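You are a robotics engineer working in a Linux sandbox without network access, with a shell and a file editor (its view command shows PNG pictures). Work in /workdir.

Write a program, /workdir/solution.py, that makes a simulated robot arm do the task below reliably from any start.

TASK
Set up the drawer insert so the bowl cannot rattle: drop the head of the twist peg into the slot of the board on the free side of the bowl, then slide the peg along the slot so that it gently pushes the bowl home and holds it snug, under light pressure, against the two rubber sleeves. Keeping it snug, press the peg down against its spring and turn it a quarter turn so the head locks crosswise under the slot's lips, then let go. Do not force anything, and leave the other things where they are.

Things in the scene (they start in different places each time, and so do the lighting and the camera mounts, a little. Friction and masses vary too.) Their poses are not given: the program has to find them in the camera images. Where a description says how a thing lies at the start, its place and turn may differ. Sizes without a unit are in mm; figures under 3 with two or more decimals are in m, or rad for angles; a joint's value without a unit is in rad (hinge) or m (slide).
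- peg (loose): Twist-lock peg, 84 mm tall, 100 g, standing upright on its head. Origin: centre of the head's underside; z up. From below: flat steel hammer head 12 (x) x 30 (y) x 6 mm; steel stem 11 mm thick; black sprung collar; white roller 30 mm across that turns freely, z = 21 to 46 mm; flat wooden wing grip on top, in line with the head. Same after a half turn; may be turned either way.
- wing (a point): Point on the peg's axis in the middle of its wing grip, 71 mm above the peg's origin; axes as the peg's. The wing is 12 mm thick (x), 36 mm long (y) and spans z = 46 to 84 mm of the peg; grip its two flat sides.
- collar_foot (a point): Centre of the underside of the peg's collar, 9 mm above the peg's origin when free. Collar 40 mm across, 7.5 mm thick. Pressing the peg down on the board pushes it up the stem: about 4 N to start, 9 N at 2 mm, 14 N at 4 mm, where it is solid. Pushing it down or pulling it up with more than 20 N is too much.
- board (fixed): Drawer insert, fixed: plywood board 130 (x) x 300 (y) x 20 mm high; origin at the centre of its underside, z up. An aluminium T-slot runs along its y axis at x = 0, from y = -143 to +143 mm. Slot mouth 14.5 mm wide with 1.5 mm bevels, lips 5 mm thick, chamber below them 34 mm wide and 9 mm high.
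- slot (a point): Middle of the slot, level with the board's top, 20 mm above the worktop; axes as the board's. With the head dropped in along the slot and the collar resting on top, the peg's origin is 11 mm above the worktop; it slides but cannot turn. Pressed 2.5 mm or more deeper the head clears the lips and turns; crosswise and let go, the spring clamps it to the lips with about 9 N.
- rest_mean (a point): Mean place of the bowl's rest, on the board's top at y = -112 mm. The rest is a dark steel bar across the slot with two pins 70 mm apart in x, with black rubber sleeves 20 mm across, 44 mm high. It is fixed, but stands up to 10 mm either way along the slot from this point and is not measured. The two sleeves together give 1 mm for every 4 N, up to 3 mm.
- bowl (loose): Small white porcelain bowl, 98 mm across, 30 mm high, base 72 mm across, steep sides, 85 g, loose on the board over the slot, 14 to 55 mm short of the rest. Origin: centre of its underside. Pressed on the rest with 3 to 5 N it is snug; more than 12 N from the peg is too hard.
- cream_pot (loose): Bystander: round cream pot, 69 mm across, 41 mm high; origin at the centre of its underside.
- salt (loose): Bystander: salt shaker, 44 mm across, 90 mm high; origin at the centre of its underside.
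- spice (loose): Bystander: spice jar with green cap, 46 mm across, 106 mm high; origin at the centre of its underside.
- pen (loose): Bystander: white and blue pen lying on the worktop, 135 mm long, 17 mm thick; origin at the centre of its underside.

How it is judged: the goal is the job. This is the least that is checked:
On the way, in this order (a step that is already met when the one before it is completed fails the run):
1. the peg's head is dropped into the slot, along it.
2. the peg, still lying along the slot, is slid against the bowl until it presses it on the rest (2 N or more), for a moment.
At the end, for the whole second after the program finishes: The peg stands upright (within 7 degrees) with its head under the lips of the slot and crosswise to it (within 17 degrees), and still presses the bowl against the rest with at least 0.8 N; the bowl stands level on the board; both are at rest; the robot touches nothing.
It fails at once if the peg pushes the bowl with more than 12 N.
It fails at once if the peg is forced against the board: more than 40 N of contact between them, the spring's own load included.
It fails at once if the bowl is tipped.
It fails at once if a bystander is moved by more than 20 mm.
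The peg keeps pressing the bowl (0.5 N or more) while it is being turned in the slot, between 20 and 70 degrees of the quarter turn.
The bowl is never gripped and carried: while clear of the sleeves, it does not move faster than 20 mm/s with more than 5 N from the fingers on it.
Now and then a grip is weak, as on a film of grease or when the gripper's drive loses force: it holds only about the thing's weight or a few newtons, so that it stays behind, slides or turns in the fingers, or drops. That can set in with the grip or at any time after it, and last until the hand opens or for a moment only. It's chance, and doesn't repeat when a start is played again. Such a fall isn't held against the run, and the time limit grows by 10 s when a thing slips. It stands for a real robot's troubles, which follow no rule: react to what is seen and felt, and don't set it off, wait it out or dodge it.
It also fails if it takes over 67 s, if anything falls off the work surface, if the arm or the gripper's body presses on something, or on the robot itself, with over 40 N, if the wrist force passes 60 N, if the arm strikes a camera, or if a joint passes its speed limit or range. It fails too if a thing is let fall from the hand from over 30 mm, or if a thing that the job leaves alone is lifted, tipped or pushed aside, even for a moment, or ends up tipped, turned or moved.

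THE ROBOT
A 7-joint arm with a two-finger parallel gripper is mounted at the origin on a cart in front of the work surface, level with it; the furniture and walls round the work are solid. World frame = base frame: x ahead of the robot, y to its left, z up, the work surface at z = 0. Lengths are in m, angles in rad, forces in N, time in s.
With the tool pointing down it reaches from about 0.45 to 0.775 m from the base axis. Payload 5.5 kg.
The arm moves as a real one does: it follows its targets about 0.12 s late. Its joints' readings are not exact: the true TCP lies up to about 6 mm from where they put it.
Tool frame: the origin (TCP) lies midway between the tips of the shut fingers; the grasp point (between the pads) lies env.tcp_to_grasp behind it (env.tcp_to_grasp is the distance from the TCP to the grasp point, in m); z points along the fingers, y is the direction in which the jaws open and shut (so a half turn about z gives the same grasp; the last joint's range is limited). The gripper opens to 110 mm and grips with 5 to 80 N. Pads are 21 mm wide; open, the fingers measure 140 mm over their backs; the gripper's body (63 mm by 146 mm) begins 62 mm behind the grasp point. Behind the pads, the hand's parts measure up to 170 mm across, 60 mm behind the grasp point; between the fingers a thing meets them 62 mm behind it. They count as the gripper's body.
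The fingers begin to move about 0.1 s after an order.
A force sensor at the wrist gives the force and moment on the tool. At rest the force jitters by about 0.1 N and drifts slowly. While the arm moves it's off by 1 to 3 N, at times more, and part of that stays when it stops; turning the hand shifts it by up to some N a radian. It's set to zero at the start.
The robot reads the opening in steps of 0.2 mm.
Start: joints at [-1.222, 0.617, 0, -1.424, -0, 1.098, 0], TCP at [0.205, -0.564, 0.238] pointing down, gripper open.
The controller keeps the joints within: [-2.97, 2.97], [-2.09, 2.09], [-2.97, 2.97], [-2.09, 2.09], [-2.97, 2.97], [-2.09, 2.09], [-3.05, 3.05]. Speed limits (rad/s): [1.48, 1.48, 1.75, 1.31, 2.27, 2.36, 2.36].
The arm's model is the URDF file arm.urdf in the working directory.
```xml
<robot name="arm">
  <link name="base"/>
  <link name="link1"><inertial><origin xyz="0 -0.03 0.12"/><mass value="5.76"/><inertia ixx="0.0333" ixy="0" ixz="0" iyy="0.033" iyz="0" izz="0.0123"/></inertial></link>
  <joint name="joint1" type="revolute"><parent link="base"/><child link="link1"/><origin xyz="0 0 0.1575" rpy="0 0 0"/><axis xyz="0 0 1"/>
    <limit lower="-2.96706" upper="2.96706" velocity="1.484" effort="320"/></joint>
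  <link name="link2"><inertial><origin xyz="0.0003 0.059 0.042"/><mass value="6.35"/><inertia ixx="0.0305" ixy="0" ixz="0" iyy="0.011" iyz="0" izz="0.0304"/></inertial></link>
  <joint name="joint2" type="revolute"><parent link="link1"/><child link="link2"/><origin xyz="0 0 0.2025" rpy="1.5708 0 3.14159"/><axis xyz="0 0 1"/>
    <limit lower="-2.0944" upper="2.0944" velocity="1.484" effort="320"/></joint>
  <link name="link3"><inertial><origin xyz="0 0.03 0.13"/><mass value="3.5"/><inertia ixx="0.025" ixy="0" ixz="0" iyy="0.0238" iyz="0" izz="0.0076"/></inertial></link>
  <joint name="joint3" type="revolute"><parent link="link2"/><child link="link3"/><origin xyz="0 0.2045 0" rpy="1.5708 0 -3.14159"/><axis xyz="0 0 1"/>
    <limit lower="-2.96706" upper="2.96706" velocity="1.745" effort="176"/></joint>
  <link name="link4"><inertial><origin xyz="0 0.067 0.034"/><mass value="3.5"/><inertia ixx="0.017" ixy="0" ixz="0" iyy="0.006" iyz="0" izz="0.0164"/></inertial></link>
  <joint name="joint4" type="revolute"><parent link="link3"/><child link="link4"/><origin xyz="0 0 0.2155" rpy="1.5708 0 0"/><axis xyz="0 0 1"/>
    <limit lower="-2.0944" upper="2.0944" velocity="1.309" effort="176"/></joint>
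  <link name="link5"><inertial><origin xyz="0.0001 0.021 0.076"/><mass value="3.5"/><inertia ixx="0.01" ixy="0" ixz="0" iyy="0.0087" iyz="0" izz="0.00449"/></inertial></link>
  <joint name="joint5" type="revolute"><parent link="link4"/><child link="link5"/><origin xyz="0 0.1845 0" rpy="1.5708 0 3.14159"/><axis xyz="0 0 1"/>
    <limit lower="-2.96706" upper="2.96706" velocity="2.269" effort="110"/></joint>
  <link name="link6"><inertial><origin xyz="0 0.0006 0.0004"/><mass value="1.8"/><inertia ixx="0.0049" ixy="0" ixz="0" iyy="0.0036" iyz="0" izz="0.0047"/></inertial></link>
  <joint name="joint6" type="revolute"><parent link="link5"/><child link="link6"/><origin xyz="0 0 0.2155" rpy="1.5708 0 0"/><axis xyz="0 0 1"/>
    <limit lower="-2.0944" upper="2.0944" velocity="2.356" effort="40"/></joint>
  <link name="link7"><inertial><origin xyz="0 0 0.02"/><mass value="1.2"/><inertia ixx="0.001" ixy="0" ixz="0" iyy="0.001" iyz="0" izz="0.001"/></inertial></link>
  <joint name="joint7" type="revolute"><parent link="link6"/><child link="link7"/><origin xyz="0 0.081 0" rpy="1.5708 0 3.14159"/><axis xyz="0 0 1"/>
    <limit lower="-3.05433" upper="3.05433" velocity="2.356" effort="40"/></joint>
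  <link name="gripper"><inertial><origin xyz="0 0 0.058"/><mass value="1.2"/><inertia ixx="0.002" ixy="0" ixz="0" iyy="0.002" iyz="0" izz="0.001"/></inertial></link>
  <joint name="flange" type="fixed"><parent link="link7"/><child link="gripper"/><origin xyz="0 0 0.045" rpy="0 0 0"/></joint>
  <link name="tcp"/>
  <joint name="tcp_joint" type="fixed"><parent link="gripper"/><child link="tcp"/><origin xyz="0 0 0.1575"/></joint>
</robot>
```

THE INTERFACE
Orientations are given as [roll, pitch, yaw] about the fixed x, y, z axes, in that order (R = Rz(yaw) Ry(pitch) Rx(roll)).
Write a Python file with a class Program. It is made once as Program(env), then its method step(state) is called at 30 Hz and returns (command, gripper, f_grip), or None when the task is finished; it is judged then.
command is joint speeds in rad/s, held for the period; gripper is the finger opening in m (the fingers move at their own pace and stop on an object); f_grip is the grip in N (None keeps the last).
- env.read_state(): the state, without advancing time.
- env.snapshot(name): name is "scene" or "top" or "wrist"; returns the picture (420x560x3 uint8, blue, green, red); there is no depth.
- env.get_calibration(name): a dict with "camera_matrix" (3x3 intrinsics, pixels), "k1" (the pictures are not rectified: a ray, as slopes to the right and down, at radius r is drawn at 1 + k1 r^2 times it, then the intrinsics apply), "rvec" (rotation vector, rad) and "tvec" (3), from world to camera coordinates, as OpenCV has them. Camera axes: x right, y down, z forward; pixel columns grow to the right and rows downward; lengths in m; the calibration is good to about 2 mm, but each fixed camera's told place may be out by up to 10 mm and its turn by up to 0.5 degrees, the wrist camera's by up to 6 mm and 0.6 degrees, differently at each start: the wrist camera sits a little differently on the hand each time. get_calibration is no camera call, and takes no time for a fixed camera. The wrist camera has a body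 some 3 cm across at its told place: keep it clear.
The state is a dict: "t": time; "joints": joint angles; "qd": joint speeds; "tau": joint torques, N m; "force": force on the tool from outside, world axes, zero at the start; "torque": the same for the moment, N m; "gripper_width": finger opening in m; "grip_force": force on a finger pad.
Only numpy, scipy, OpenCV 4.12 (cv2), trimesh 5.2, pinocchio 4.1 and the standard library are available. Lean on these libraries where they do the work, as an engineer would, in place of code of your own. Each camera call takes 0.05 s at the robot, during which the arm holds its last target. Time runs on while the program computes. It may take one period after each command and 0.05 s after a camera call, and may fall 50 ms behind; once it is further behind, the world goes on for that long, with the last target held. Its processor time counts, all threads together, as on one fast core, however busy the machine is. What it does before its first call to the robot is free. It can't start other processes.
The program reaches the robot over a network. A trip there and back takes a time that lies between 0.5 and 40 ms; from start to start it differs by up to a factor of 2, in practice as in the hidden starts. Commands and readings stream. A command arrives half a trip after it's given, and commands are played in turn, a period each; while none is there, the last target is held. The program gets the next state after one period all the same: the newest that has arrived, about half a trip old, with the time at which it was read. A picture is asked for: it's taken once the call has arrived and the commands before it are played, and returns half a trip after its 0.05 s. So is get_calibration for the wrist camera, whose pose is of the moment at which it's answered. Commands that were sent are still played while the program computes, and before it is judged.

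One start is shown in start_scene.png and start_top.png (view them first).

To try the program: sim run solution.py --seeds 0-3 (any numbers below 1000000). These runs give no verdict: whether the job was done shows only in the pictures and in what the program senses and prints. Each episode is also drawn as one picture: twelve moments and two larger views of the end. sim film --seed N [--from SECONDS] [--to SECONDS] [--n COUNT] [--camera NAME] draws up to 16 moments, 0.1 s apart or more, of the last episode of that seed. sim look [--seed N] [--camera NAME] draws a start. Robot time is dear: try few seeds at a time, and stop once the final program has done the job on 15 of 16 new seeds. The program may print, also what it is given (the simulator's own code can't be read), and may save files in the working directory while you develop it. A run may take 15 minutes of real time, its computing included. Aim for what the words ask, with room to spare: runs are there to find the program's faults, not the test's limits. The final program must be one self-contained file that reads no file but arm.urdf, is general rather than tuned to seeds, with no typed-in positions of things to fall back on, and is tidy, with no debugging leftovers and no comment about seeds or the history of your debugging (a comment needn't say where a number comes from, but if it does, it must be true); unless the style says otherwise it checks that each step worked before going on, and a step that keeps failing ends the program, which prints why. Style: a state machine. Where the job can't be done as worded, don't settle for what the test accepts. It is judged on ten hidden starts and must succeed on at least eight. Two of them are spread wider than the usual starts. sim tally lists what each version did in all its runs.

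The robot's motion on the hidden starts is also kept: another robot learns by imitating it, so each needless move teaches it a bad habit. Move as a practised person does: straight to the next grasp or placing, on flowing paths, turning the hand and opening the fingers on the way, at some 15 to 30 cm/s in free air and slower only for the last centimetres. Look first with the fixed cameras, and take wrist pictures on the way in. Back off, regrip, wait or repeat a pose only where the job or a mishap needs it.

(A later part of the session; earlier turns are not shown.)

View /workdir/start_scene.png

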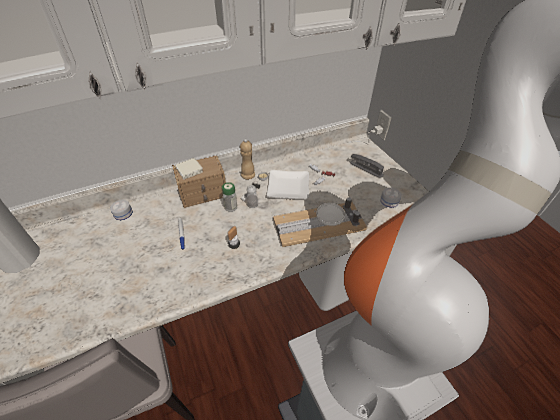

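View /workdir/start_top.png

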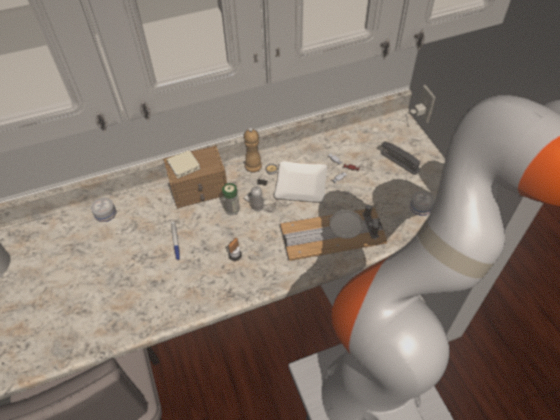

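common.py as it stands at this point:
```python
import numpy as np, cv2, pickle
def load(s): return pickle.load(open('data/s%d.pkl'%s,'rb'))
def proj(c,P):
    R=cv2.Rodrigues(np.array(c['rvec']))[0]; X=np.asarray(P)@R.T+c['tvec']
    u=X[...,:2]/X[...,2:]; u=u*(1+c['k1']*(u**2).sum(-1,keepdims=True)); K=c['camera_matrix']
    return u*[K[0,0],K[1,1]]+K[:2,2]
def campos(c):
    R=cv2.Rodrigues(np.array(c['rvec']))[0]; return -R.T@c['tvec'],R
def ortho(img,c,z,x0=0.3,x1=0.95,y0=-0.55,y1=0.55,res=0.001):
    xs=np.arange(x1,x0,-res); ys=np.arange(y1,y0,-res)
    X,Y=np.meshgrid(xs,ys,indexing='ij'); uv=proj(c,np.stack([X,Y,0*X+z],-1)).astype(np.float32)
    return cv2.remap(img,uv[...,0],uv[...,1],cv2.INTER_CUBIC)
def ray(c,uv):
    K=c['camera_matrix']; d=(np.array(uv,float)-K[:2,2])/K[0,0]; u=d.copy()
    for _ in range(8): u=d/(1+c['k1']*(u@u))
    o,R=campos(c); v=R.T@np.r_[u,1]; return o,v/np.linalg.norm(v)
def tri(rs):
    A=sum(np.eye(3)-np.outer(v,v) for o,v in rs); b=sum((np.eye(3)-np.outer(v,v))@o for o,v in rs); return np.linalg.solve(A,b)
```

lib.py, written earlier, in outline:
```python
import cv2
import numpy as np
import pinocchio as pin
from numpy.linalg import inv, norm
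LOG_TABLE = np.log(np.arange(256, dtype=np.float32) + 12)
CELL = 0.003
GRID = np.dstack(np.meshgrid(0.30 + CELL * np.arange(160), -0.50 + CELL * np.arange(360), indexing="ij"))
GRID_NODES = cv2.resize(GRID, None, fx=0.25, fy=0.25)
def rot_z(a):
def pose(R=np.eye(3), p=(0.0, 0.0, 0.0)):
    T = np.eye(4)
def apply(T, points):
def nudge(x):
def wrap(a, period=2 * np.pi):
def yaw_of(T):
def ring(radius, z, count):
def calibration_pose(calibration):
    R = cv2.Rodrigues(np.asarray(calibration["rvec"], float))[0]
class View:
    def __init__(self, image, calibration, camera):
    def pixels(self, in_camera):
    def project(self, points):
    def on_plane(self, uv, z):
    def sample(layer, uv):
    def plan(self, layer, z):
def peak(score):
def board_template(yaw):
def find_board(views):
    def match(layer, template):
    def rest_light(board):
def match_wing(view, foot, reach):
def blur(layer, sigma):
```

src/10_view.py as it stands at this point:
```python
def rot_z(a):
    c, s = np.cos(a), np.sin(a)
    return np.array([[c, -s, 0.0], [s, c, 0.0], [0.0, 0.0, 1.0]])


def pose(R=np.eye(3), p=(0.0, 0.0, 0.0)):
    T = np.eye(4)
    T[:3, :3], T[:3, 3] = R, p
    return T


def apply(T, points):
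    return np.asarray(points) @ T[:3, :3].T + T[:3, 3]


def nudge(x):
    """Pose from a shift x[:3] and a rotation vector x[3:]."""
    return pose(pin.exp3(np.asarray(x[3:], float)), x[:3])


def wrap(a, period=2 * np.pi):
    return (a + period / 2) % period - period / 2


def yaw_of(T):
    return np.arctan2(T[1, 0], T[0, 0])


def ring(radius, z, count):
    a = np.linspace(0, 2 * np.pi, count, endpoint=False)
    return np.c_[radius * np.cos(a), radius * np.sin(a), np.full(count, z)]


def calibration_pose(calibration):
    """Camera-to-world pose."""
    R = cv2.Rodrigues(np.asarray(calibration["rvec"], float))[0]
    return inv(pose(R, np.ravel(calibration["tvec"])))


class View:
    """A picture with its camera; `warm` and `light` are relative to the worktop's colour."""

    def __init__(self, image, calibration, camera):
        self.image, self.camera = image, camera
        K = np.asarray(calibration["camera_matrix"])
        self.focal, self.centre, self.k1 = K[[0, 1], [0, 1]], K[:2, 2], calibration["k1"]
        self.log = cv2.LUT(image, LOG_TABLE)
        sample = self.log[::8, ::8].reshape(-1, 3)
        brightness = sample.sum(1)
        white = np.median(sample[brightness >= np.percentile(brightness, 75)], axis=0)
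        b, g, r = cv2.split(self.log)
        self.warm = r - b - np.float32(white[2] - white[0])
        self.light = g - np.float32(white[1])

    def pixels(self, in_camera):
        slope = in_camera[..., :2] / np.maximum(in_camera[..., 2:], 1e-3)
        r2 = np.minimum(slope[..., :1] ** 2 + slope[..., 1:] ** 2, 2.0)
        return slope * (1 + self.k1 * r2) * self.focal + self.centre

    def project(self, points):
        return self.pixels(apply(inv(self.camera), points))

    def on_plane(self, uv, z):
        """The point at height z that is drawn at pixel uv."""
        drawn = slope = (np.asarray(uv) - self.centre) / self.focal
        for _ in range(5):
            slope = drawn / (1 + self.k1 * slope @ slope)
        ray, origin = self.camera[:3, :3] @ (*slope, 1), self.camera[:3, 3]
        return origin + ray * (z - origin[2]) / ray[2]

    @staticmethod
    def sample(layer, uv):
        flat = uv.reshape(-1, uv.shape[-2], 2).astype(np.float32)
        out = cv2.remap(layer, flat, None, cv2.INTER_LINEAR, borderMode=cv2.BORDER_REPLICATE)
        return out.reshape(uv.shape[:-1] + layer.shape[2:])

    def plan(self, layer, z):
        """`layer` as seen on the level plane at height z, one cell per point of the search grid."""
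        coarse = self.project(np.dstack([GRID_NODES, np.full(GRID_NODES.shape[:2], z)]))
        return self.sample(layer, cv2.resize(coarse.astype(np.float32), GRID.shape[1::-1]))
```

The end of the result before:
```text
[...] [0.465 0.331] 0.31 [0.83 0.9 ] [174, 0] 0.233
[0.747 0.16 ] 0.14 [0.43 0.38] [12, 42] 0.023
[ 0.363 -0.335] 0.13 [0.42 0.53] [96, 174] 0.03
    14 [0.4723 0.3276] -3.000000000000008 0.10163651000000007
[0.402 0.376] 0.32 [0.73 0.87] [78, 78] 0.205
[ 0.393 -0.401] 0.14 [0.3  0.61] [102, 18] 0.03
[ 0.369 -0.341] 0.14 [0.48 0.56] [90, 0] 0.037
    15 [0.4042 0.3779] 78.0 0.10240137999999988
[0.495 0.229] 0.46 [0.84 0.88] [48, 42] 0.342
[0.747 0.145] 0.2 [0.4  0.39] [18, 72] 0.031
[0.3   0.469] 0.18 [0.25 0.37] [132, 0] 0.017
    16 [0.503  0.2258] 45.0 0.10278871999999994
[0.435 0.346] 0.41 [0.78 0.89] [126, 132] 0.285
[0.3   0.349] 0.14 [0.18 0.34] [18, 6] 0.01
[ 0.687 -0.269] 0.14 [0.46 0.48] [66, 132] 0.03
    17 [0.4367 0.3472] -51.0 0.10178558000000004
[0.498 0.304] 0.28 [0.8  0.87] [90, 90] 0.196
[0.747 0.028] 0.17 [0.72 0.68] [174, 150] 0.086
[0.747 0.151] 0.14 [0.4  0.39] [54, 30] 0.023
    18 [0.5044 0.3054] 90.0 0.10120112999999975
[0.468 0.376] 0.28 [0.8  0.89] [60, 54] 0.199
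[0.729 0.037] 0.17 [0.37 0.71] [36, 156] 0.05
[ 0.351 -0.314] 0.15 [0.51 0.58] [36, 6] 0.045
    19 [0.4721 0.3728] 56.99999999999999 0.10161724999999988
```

```bash
cd /workdir; sed -i '/DBG(foot/d' src/20_coarse.py; cat > src/50_arm.py <<'E'
def tool_pose(x):
    """Tool pose from (x, y, z, yaw, pitch); pitch leans the hand about the jaws' axis."""
    return pose(rot_z(x[3]) @ pin.exp3(np.array([0, x[4], 0])) @ np.diag([1.0, -1, -1]), x[:3])


def ease(ticks):
    """Shares of a minimum-jerk move, one for each tick."""
    s = np.linspace(0, 1, max(int(ticks), 1) + 1)
    return np.diff(s ** 3 * (10 - 15 * s + 6 * s * s))


def stroke(controls, speed=CRUISE, slow_end=0.0, end_speed=0.05):
    """Steps, one for each tick, along the B-spline of `controls`; slow over the last `slow_end` metres."""
    controls = np.asarray(controls, float)
    degree = min(3, len(controls) - 1)
    knots = np.r_[np.zeros(degree), np.linspace(0, 1, len(controls) - degree + 1), np.ones(degree)]
    path = BSpline(knots, controls, degree)(np.linspace(0, 1, 200))
    change = np.diff(path, axis=0)
    ds = np.maximum(np.maximum(norm(change[:, :3], axis=1), norm(change[:, 3:], axis=1) * CRUISE / TURN_RATE), 1e-9)
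    s = np.r_[0, np.cumsum(ds)]
    left = s[-1] - s
    v2 = np.minimum(speed ** 2, 2 * ACCELERATION * np.minimum(s, left))
    if slow_end:
        v2 = np.minimum(v2, end_speed ** 2 + 2 * ACCELERATION * np.maximum(left - slow_end, 0))
    v = np.sqrt(v2)
    t = np.r_[0, np.cumsum(2 * ds / (v[1:] + v[:-1]))]
    s_at = CubicHermiteSpline(t, s, v)(np.minimum(np.arange(0, t[-1] + DT, DT), t[-1]))
    steps = np.diff([np.interp(s_at, s, column) for column in path.T], axis=1)
    return np.array([np.convolve(row, np.ones(5) / 5) for row in steps]).T


class Arm:
    """Kinematics, and the planned motion: a sum of overlapping strokes in (x, y, z, yaw, pitch)."""

    def __init__(self):
        self.model = pin.buildModelFromUrdf("arm.urdf")
        self.data = self.model.createData()
        self.frame = self.model.getFrameId("tcp")
        self.steps = np.zeros((0, 5))
        self.q = self.target = None

    def start(self, q):
        self.q = np.array(q, float)
        T = self.forward(q)
        self.target = np.r_[T[:3, 3], yaw_of(T) % (2 * np.pi), 0]
        self.lean = pin.log3(T[:3, :3] @ tool_pose(self.target)[:3, :3].T)

    def forward(self, q):
        pin.framesForwardKinematics(self.model, self.data, np.asarray(q, float))
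        return self.data.oMf[self.frame].homogeneous

    @property
    def goal(self):
        return self.target + self.steps.sum(0)

    @property
    def moving(self):
        return len(self.steps) > 0

    def add(self, steps, delay=0):
        delay = max(delay, 0)
        missing = delay + len(steps) - len(self.steps)
        if missing > 0:
            self.steps = np.vstack([self.steps, np.zeros((missing, 5))])
        self.steps[delay:delay + len(steps)] += steps

    def go(self, *controls, overlap=0.0, **limits):
        """Add a stroke from the present goal, begun `overlap` seconds before the planned motion ends."""
        self.add(stroke([self.goal, *controls], **limits), len(self.steps) - round(overlap / DT))

    def shift(self, change, duration):
        """Blend a change of the goal into the motion, starting now."""
        self.add(np.outer(ease(round(duration / DT)), change))

    def halt(self):
        self.steps = self.steps[:0]

    def tick(self):
        """Joint speeds for the next period."""
        if self.moving:
            self.target = self.target + self.steps[0]
            self.steps = self.steps[1:]
        wanted, q = tool_pose(self.target), self.q.copy()
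        for _ in range(3):
            T = self.forward(q)
            error = np.r_[wanted[:3, 3] - T[:3, 3], pin.log3(wanted[:3, :3] @ T[:3, :3].T)]
            J = pin.computeFrameJacobian(self.model, self.data, q, self.frame, pin.LOCAL_WORLD_ALIGNED)
            Jw = J * JOINT_EASE
            q += JOINT_EASE * (Jw.T @ np.linalg.solve(Jw @ Jw.T + 1e-5 * np.eye(6), error))
            q = np.clip(q, self.model.lowerPositionLimit + 0.015, self.model.upperPositionLimit - 0.015)
        speeds = (q - self.q) / DT
        speeds /= max(1.0, np.max(np.abs(speeds) / (0.85 * self.model.velocityLimit)))
        self.q = self.q + speeds * DT
        return speeds
E
cat >> src/00_head.py <<'E'
from scipy.interpolate import BSpline, CubicHermiteSpline
DT=1/30; CRUISE=0.28; TURN_RATE=1.3; ACCELERATION=0.7
JOINT_EASE=np.array([1,1,0.1,1,1,1,1.0])
E
cat > x1_tail.py <<'E'
import pickle,time
class Program:
    def __init__(s,env):
        s.env=env; s.arm=Arm(); s.log=[]; s.pics=[]; s.w=0.11; s.f=40; s.g=s.run(); s.tag=''
    def snap(s,tag):
        t0=s.env.read_state()['t']; im=s.env.snapshot('wrist'); st=s.env.read_state()
        s.pics.append(dict(tag=tag,im=im,t0=t0,st=st,n=len(s.log),q=s.arm.q.copy()))
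    def step(s,st):
        s.st=st
        try: next(s.g)
        except StopIteration:
            pickle.dump(dict(log=s.log,pics=s.pics,cal=s.cal,board=s.board,peg=s.peg,mount=s.mount),open('data/x1_%s.pkl'%s.name,'wb')); return None
        v=s.arm.tick(); s.log.append(dict(st,qc=s.arm.q.copy(),x=s.arm.target.copy(),tag=s.tag,w=s.w)); return v,s.w,s.f
    def wait(s,t=0):
        while s.arm.moving: yield
        for _ in range(int(t*30)): yield
    def run(s):
        env=s.env; a=s.arm
        vs=[]
        for n in('top','scene'):
            c=env.get_calibration(n); vs.append(View(env.snapshot(n),c,calibration_pose(c)))
        s.name='%06d'%(abs(env.get_calibration('top')['rvec'][0])*1e9%1e6); print('name',s.name)
        s.cal=env.get_calibration('wrist'); a.start(s.st['joints']); s.mount=inv(a.forward(s.st['joints']))@calibration_pose(s.cal)
        s.snap('start')
        s.board=b=find_board(vs); s.peg=p=find_peg(vs,b)
        yaw=np.radians(135)+wrap(yaw_of(p)+np.pi/2-np.radians(135),np.pi)
        x0=a.target; hov=np.r_[p[:2,3],0.105,yaw,0]
        a.go(x0+[0.0,0.12,0,0,0],[0.46,-0.27,0.2,x0[3],0],[0.5,0.05,0.16,(x0[3]+yaw)/2,0],hov+[0,0,0.05,0,0],hov)
        s.tag='fly'; N=len(a.steps)
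        for i in range(N):
            if i in (N-70,N-50,N-30,N-18,N-10): s.snap('fly%d'%(N-i))
            if i==N-60: s.w=0.05
            yield
        yield from s.wait(0.5); s.snap('hover')
        a.go(hov+[0,0,-0.015,0,0]); yield from s.wait(0.4); s.snap('hover2')
        ys=yaw_of(b)+np.pi/2
        s.w=0.012; s.tag='carry'
        at=lambda y,z: np.r_[apply(b,[0,y,z]),ys,0]
        a.go(hov+[0,0,0.01,0,0],at(0.15,0.12),at(0.07,0.1))
        N=len(a.steps)
        for i in range(N):
            if i in (N-20,N-10): s.snap('carry%d'%(N-i))
            yield
        yield from s.wait(0.5); s.snap('slot'); s.tag='down'
        a.go(at(0.07,0.07),speed=0.03); yield from s.wait(0.7); s.snap('slotlow'); s.tag='slide'
        a.go(at(0.05,0.07),speed=0.03); yield from s.wait(0.7); s.tag='creep'
        a.go(at(0.045,0.07),speed=0.004); yield from s.wait(0.7); s.tag='press'
        a.go(at(0.045,0.066),speed=0.006); yield from s.wait(0.7); s.tag='turn'
        a.shift([0,0,0,np.pi/2,0],2.0); yield from s.wait(1.0); s.snap('turned')
E
cat src/00* src/10* src/20* src/50* > lib.py; cat lib.py x1_tail.py > x1.py; sim run x1.py --seeds 0-2
```

```text
seed 0: ran (19.53 s, 0.17 s of it while the program computed)
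  peaks (forces smoothed over 0.04 s; joint_speed as a share of its limit): {'wrist_N': 4.36, 'joint_speed': 0.61}
  printed:
    name 545364
seed 1: ran (20.51 s, 0.17 s of it while the program computed)
  peaks (forces smoothed over 0.04 s; joint_speed as a share of its limit): {'wrist_N': 4.12, 'joint_speed': 0.61}
  printed:
    name 877247
seed 2: ran (20.77 s, 0.16 s of it while the program computed)
  peaks (forces smoothed over 0.04 s; joint_speed as a share of its limit): {'wrist_N': 4.14, 'joint_speed': 0.61}
  printed:
    name 893148
seed 0 drawn, picture: /workdir/pics/film_25_0.png
seed 1 drawn, picture: /workdir/pics/film_25_1.png
seed 2 drawn, picture: /workdir/pics/film_25_2.png
3 run
```

```bash
cd /workdir; mv data/x1_545364.pkl data/x1_0.pkl; mv data/x1_877247.pkl data/x1_1.pkl; mv data/x1_893148.pkl data/x1_2.pkl
cat >> common.py <<'E'
def plot(panels,fn,W=1600,H=260,marks=()):
    out=[]
    cols=[(0,0,220),(0,150,0),(220,0,0),(0,150,200),(200,0,200),(0,0,0),(150,150,0)]
    for title,t,Y in panels:
        im=np.full((H,W,3),255,np.uint8); Y=np.asarray(Y,float).reshape(len(t),-1); t=np.asarray(t)
        lo,hi=np.nanmin(Y),np.nanmax(Y); hi+=1e-9
        fx=lambda a:(60+(a-t.min())/(np.ptp(t)+1e-9)*(W-70)); fy=lambda a:H-20-(a-lo)/(hi-lo)*(H-40)
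        def ticks(a,b,n):
            s=10**np.floor(np.log10((b-a)/n)); s*=[m for m in(1,2,5,10) if (b-a)/(s*m)<=n][0]; return np.arange(np.ceil(a/s)*s,b,s)
        for v in ticks(lo,hi,9): cv2.line(im,(60,int(fy(v))),(W,int(fy(v))),(225,)*3); cv2.putText(im,'%.4g'%round(v,6),(2,int(fy(v))+4),0,0.4,(0,0,0))
        for v in ticks(t.min(),t.max(),25): cv2.line(im,(int(fx(v)),0),(int(fx(v)),H-15),(225,)*3); cv2.putText(im,'%.4g'%v,(int(fx(v))-8,H-4),0,0.4,(0,0,0))
        for v,n in marks:
            if t.min()<=v<=t.max(): cv2.line(im,(int(fx(v)),0),(int(fx(v)),H-15),(160,)*3); cv2.putText(im,n,(int(fx(v))+2,28),0,0.4,(90,90,90))
        for k in range(Y.shape[1]): cv2.polylines(im,[(np.c_[fx(t),fy(Y[:,k])]*16).astype(np.int32)],False,cols[k%7],1,cv2.LINE_AA,4)
        cv2.putText(im,title,(70,14),0,0.5,(0,0,0)); out.append(im)
    cv2.imwrite(fn,np.vstack(out))
def arr(log,k): return np.array([l[k] for l in log])
def marks(log): return [(l['t'],l['tag']) for i,l in enumerate(log) if i==0 or l['tag']!=log[i-1]['tag']]
E
python - <<'E'
from common import *
from lib import *
a=Arm()
P=[]
for s in range(3):
    d=pickle.load(open('data/x1_%d.pkl'%s,'rb')); L=d['log']; t=arr(L,'t')
    X=np.array([a.forward(q)[:3,3] for q in arr(L,'joints')])
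    if s==0:
        P+=[('speed',t[1:],norm(np.diff(X,axis=0),axis=1)/np.maximum(np.diff(t),1e-3)),('err mm',t,np.clip(1e3*(X-arr(L,'x')[:,:3]),-3,3)),('torque',t,arr(L,'torque'))]; M=marks(L)
        print([(p['tag'],p['t0'],p['st']['t'],L[min(p['n'],len(L)-1)]['t']) for p in d['pics']])
        ims=[p['im'].copy() for p in d['pics']]
        for im,p in zip(ims,d['pics']): cv2.putText(im,p['tag'],(5,20),0,0.7,(0,0,255),2)
        ims=ims[1:]
        cv2.imwrite('pics/b.png',np.vstack([np.hstack(ims[i:i+3]) for i in range(0,12,3)]))
    P.append(('force',t,arr(L,'force')))
plot(P,'pics/a.png',marks=M)
E
```

View /workdir/pics/a.png

View /workdir/pics/b.png

View /workdir/pics/film_25_0.png

```text
[('start', 0.1, 0.15, 0.0), ('fly70', 1.7833, 1.8417, 1.7833), ('fly50', 2.5083, 2.5583, 2.5083), ('fly30', 3.225, 3.275, 3.225), ('fly18', 3.675, 3.725, 3.675), ('fly10', 3.9917, 4.0417, 3.9917), ('hover', 4.875, 4.925, 4.875), ('hover2', 5.7583, 5.8083, 5.7583), ('carry20', 6.7083, 6.7583, 6.7083), ('carry10', 7.0917, 7.1417, 7.0917), ('slot', 7.975, 8.025, 7.975), ('slotlow', 9.925, 9.9833, 9.925), ('turned', 18.1833, 18.2333, 18.15)]
```

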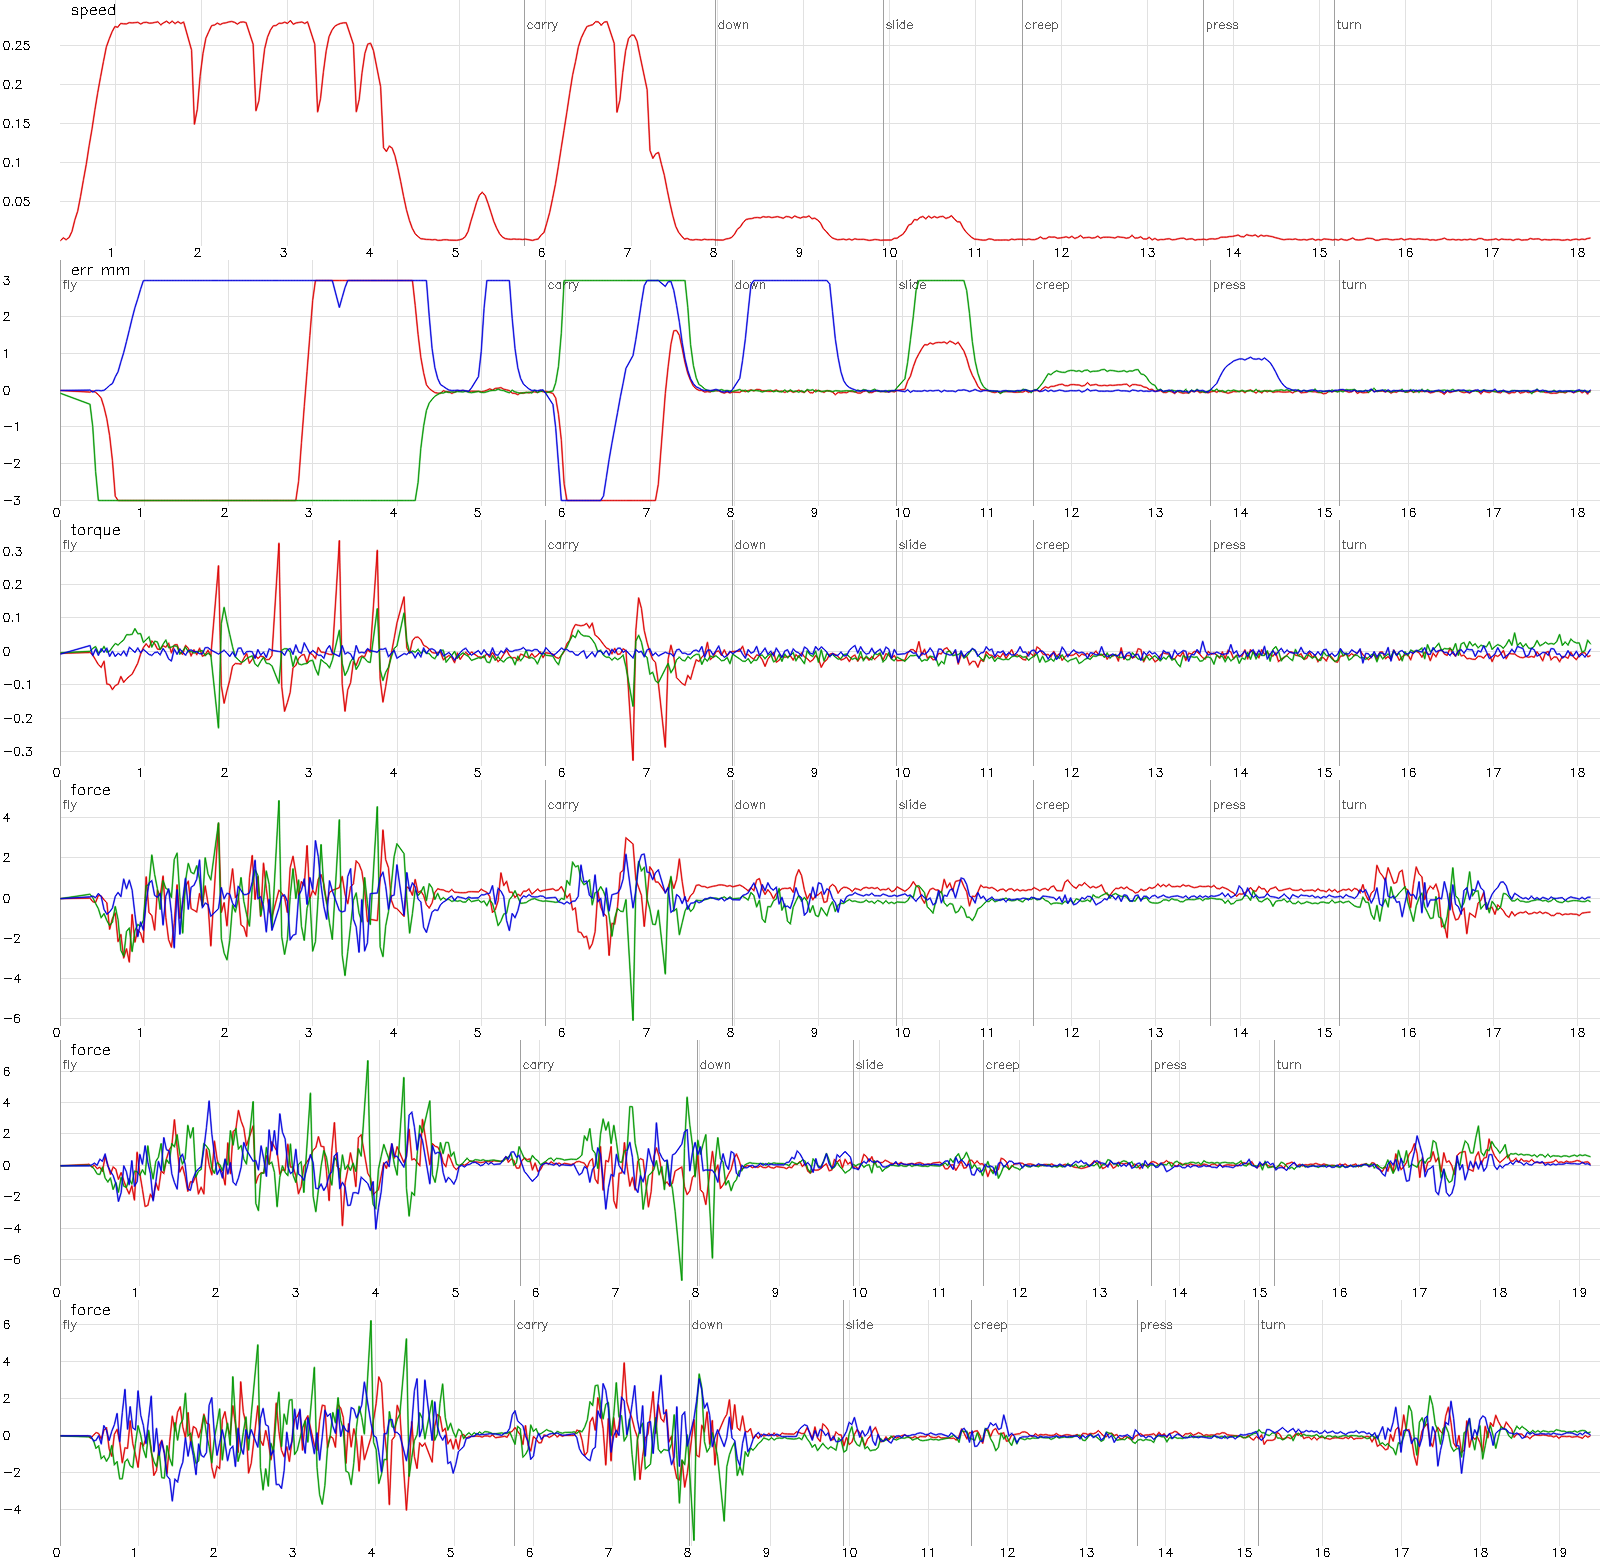

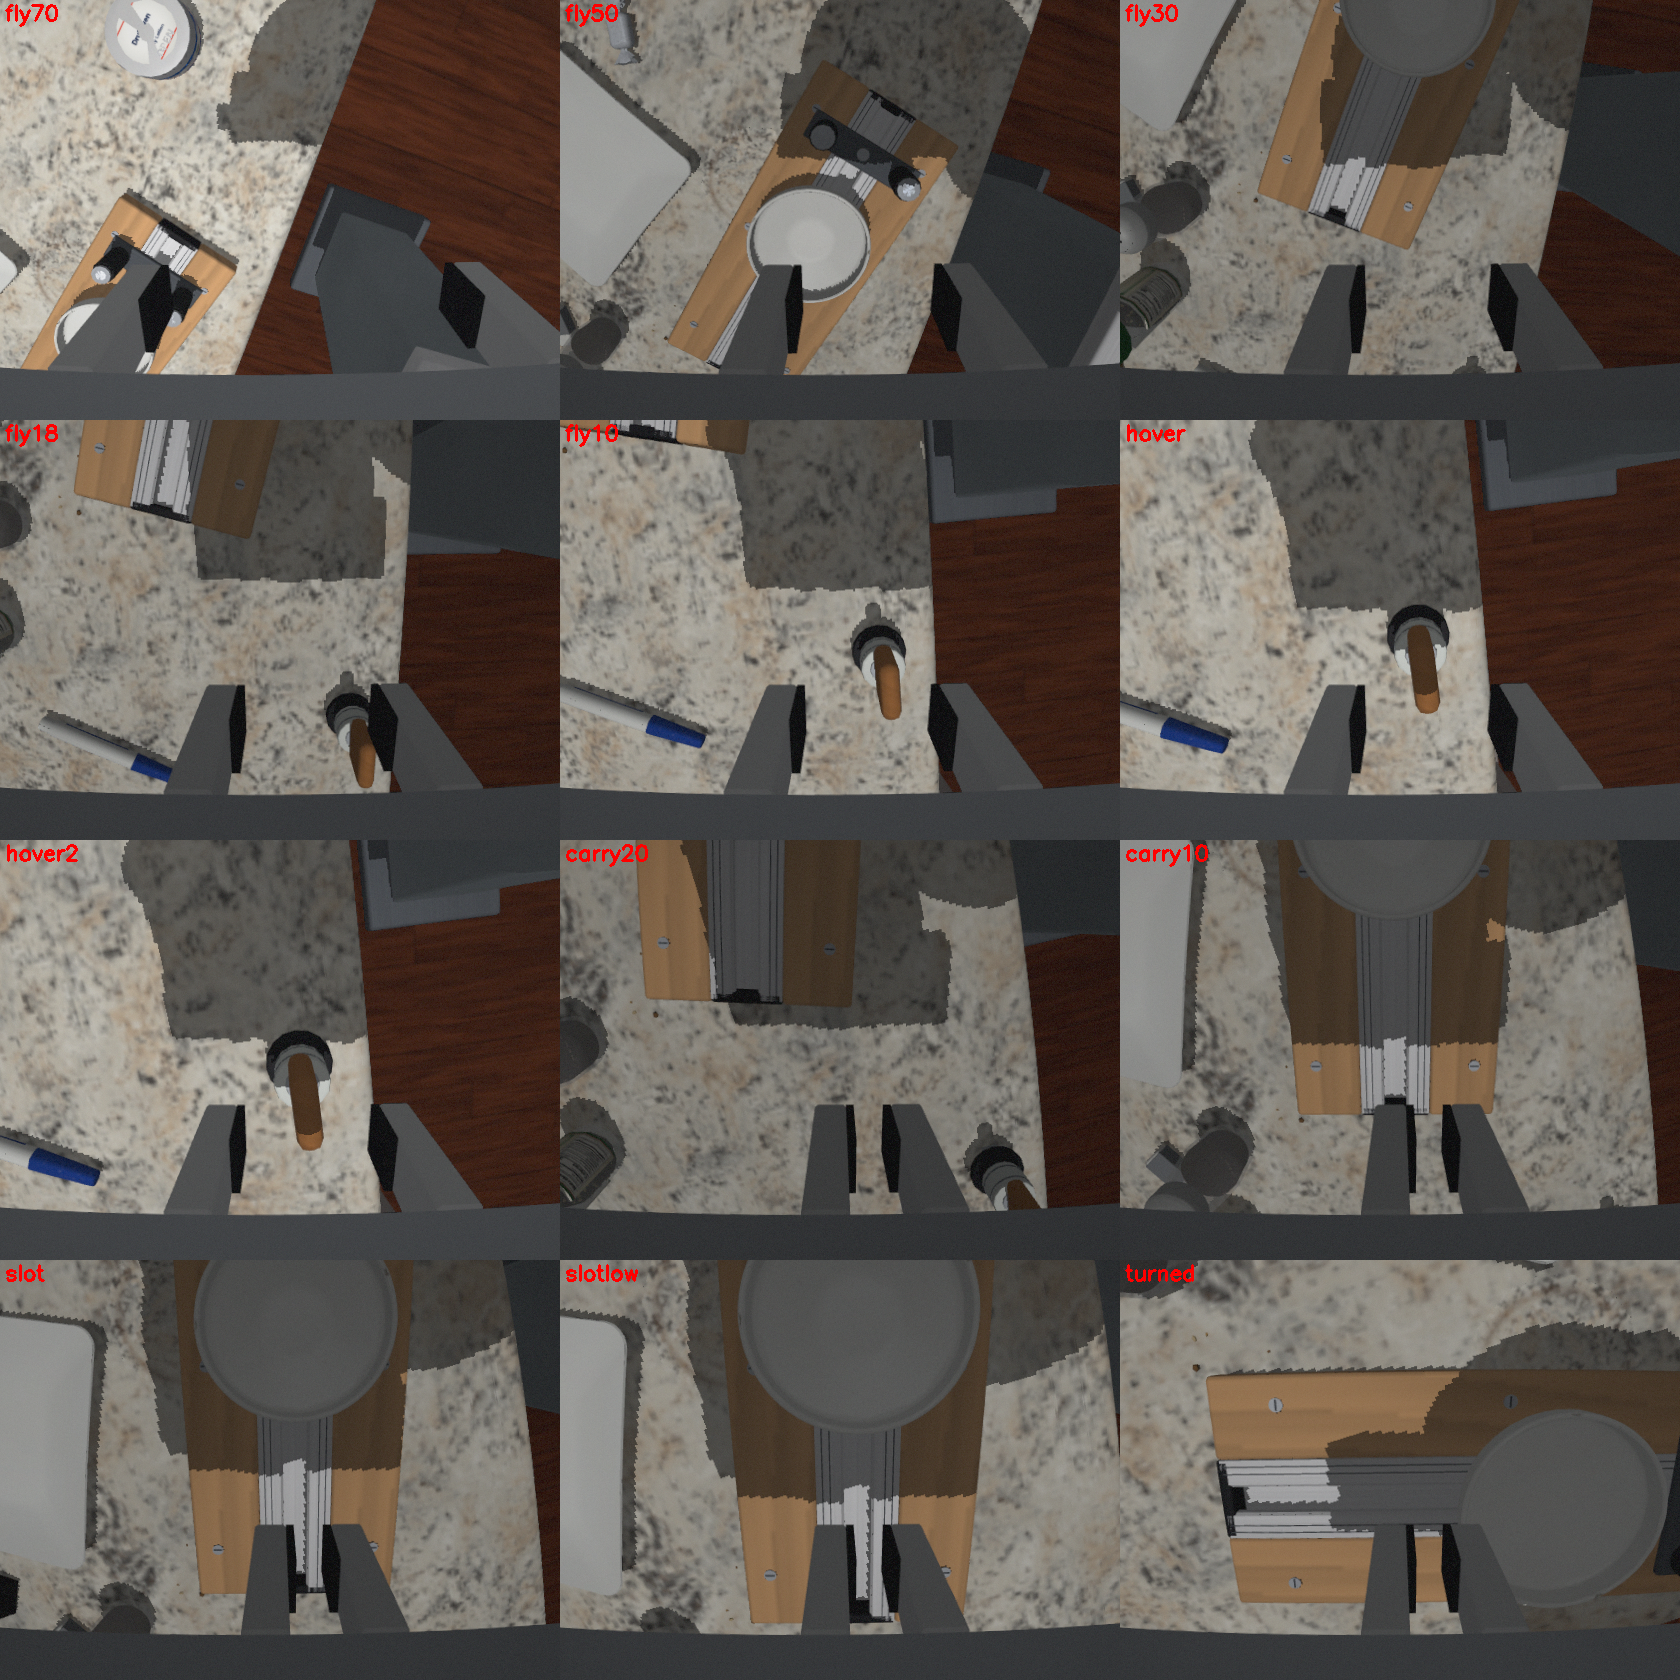

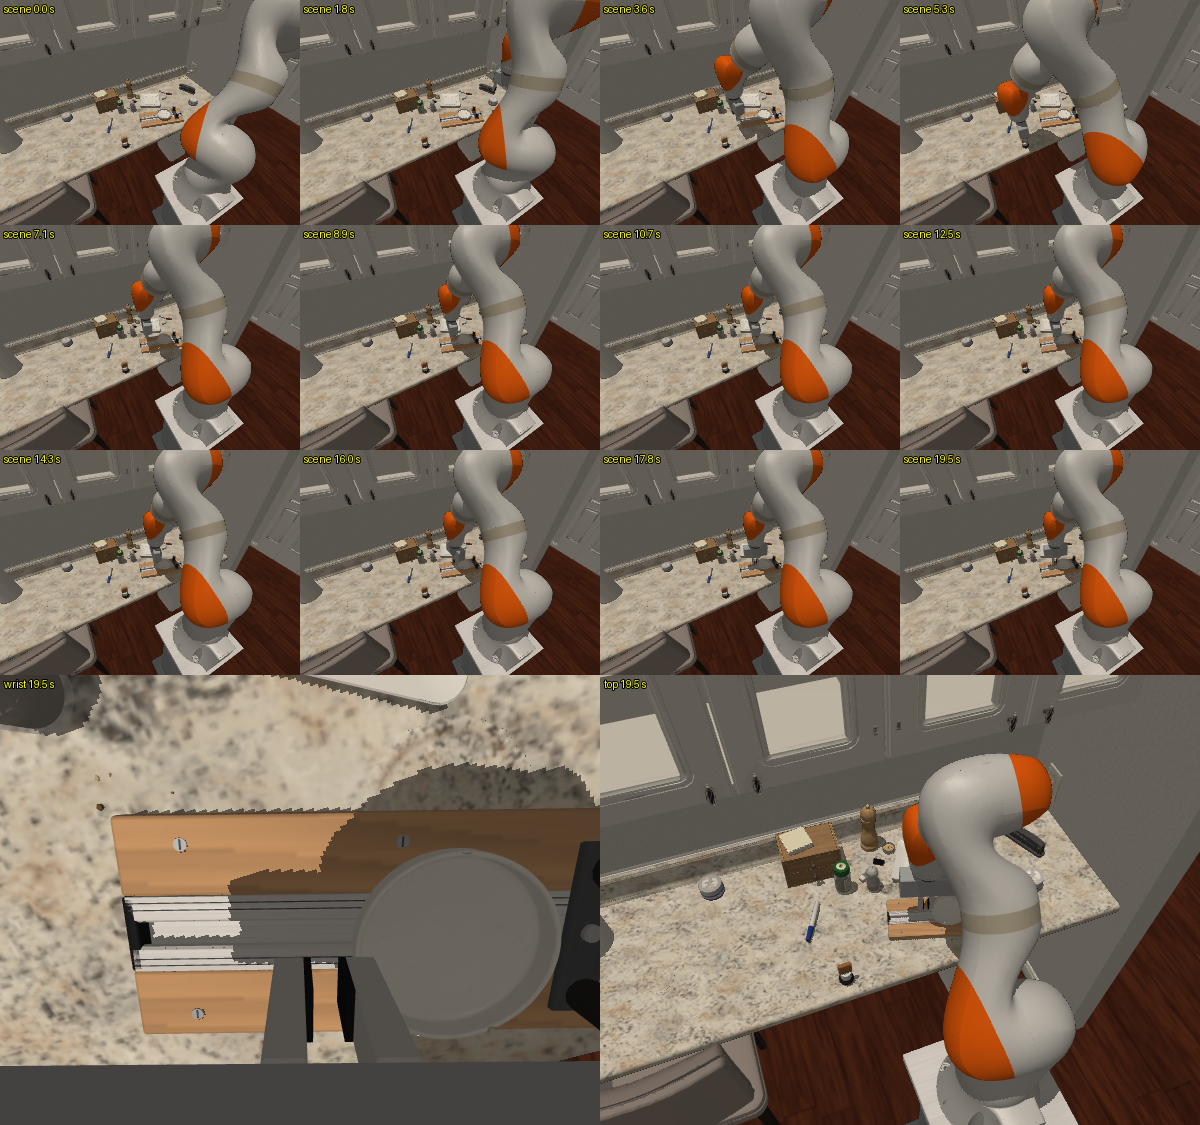

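```bash
cd /workdir; cat > src/30_edges.py <<'E'
def segment(a, b, count, margin=0.1):
    """Sample points of a straight edge, each with a second point a little further along it."""
    a, b = np.asarray(a, float), np.asarray(b, float)
    points = a + np.linspace(margin, 1 - margin, count)[:, None] * (b - a)
    return np.stack([points, points + 1e-3 * (b - a) / norm(b - a)], axis=1)


def outline(view, points, spacing=4.0):
    """Edge samples round the picture outline of the convex hull of `points`, inside on the right."""
    uv = view.project(points)
    hull = cv2.convexHull(uv.astype(np.float32), returnPoints=False).ravel()
    pairs = zip(hull, np.roll(hull, -1))
    return np.vstack([segment(points[i], points[j], max(1, int(norm(uv[i] - uv[j]) / spacing)), 0.2) for i, j in pairs])


def trace(view, layer, edges, reach, least):
    """Search across each edge sample for the steepest rise of `layer` towards the edge's right side.

    Returns which samples were found, where, and their normals in the picture."""
    uv = view.project(edges)
    along = uv[:, 1] - uv[:, 0]
    along /= norm(along, axis=1, keepdims=True) + 1e-12
    uv, normal = uv[:, 0], along[:, ::-1] * (-1, 1)
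    offsets = np.arange(-reach - 1.5, reach + 2, 0.5)
    line = uv[:, None] + offsets[:, None] * normal[:, None]
    profile = np.mean(view.sample(layer, line + np.array([-1.0, 0, 1])[:, None, None, None] * along[:, None]), axis=0)
    rise = profile[:, 4:] - profile[:, :-4]
    rows, at = np.arange(len(uv)), np.argmax(rise[:, 1:-1], axis=1) + 1
    before, top, after = rise[rows, at - 1], rise[rows, at], rise[rows, at + 1]
    shift = offsets[at + 2] + 0.5 * np.clip(0.5 * (after - before) / (2 * top - before - after + 1e-9), -1, 1)
    found = (top > least) & (top >= np.maximum(before, after)) & ((uv > 3) & (uv < np.array(layer.shape[::-1]) - 4)).all(1)
    return found, uv + shift[:, None] * normal, normal


def settle(misses, x, spread, scale, centre=0.0):
    """Robust Gauss-Newton on the pixel errors `misses(x)`, with x expected within `spread` of `centre`."""
    spread = np.asarray(spread, float)
    error = misses(x)
    J = np.stack([(misses(x + d) - error) / 1e-3 for d in np.diag(1e-3 * spread)], axis=1)
    step, prior = np.zeros(len(x)), (x - centre) / spread
    for soften in (4, 2, 1, 1, 1):
        weight = 1 / (1 + ((error + J @ step) / (soften * scale)) ** 2) ** 2 / EDGE_NOISE ** 2
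        step = -np.linalg.solve((J.T * weight) @ J + np.eye(len(x)), (J.T * weight) @ error + prior)
    return x + step * spread, error + J @ step
E
echo "EDGE_NOISE=0.7" >> src/00_head.py
sed -i 's|        self.light = g - np.float32(white\[1\])|&\n        self.dark = -np.sqrt(cv2.cvtColor(image, cv2.COLOR_BGR2GRAY).astype(np.float32) + 200)|' src/10_view.py
cat src/[0-5]* > lib.py
cat > geo.py <<'E'
from common import *
from lib import *
from scipy.optimize import least_squares
np.set_printoptions(precision=2,suppress=True,linewidth=150)
D=[pickle.load(open('data/x1_%d.pkl'%s,'rb')) for s in range(3)]
M0=D[0]['mount']; cal=D[0]['cal']
items=[(s,load(s)['wrist'],0.110432) for s in range(20)]
for s in range(3):
    for p in D[s]['pics']:
        if p['tag'] in('fly70','hover','hover2','fly10'): items.append((s,p['im'],p['st']['gripper_width']))
def pad(side,w,g):
    return np.array([(x*g[0],side*(w/2+g[4]+y*g[1]),z) for x in(-1,1) for y in(0,1) for z in(g[2],g[3])])
g=np.array([0.0105,0.003,0,-0.025,0])
def mount(x): return pose(pin.exp3(x[3:])@M0[:3,:3],M0[:3,3]+x[:3])
X=np.zeros((20,6)); ims=[]
for s,im,w in items[:20]:
    v=View(im,cal,M0); layer=-im.max(2).astype(np.float32); x=np.zeros(6)
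    for reach in(20,12,6,3,2):
        v.camera=mount(x); E=np.vstack([outline(v,pad(sd,w,g)) for sd in(-1,1)])
        f,uv,n=trace(v,np.maximum(layer,-70),E,reach,6)
        def mis(x):
            v.camera=mount(x); return ((v.project(E[f,0])-uv[f])*n[f]).sum(1)
        x,e=settle(mis,x,[.004]*3+[.006]*3,reach/4)
    print(s,x*1e3,f.mean(),np.median(abs(e))); X[s]=x
    v.camera=mount(x); o=cv2.resize(im,None,fx=5,fy=5,interpolation=cv2.INTER_CUBIC); o=cv2.convertScaleAbs(o,alpha=2)
    for p in v.project(E[:,0]): cv2.circle(o,tuple((p*5+2).astype(int)),2,(0,255,0),-1)
    ims.append(np.hstack([o[1220:1850,550:950],o[1220:1850,2100:2500]]))
print(X.mean(0)*1e3,X.std(0)*1e3)
cv2.imwrite('pics/a.png',np.vstack([np.hstack(ims[0:2]),np.hstack(ims[2:4])]))
E
python geo.py
```

View /workdir/pics/a.png

```text
0 [-3.84  1.03  2.83  2.36 -1.09  4.87] 1.0 0.22212635844095663
1 [-2.92 -4.48  2.11  4.43 -1.01  2.35] 1.0 0.27531995061826364
2 [-5.04 -0.19  0.55 -3.25 -0.85 -2.92] 1.0 0.23296745633318344
3 [-0.22 -1.09  3.53 -1.86 -1.27  2.71] 0.9894736842105263 0.21648022620766866
4 [ 0.46 -1.02 -3.38  1.1  -0.39  5.65] 1.0 0.20290775904685843
5 [ 3.44  0.72 -1.14 -1.19  0.67 -3.43] 1.0 0.1404900387390003
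6 [-0.67  0.91  5.55  1.24 -1.34  3.58] 1.0 0.2104686714298318
7 [-0.56 -2.81  2.75  0.07 -1.61  4.78] 1.0 0.1742759934876223
8 [-1.92 -2.73  2.67 -1.85 -1.73 -5.19] 1.0 0.2048140944778251
9 [-0.68  0.98  2.96 -4.32  0.12  0.78] 0.9894736842105263 0.1843611097902903
10 [-4.15 -4.64 -1.81  1.09 -1.13  2.39] 1.0 0.2780582560431143
11 [-5.32  0.8  -0.69 -1.35 -1.19 -0.99] 1.0 0.23384145363667674
12 [ 1.39 -1.28  4.89  0.04 -0.91 -0.24] 1.0 0.17201388394298509
13 [-0.9   1.88  3.94 -3.11  0.56 -0.86] 1.0 0.2394089984836353
14 [-3.35  0.34  2.18 -1.22 -0.18  1.17] 1.0 0.21582618197662584
15 [ 0.49 -6.06  4.96  1.36 -1.77 -0.53] 1.0 0.23758609101186765
16 [-3.4  -1.84  4.49 -1.32 -2.88 -2.07] 1.0 0.1435131318391875
17 [ 2.86 -1.91  5.04 -3.74 -0.22 -5.38] 1.0 0.22101659154105563
18 [-3.88 -0.18  5.18 -3.92 -1.72 -3.26] 1.0 0.2738358800111357
19 [-2.11 -3.69  1.2  -1.35 -1.04 -5.55] 1.0 0.26767767719723984
[-1.51 -1.26  2.39 -0.84 -0.95 -0.11] [2.44 2.17 2.49 2.24 0.83 3.43]
```

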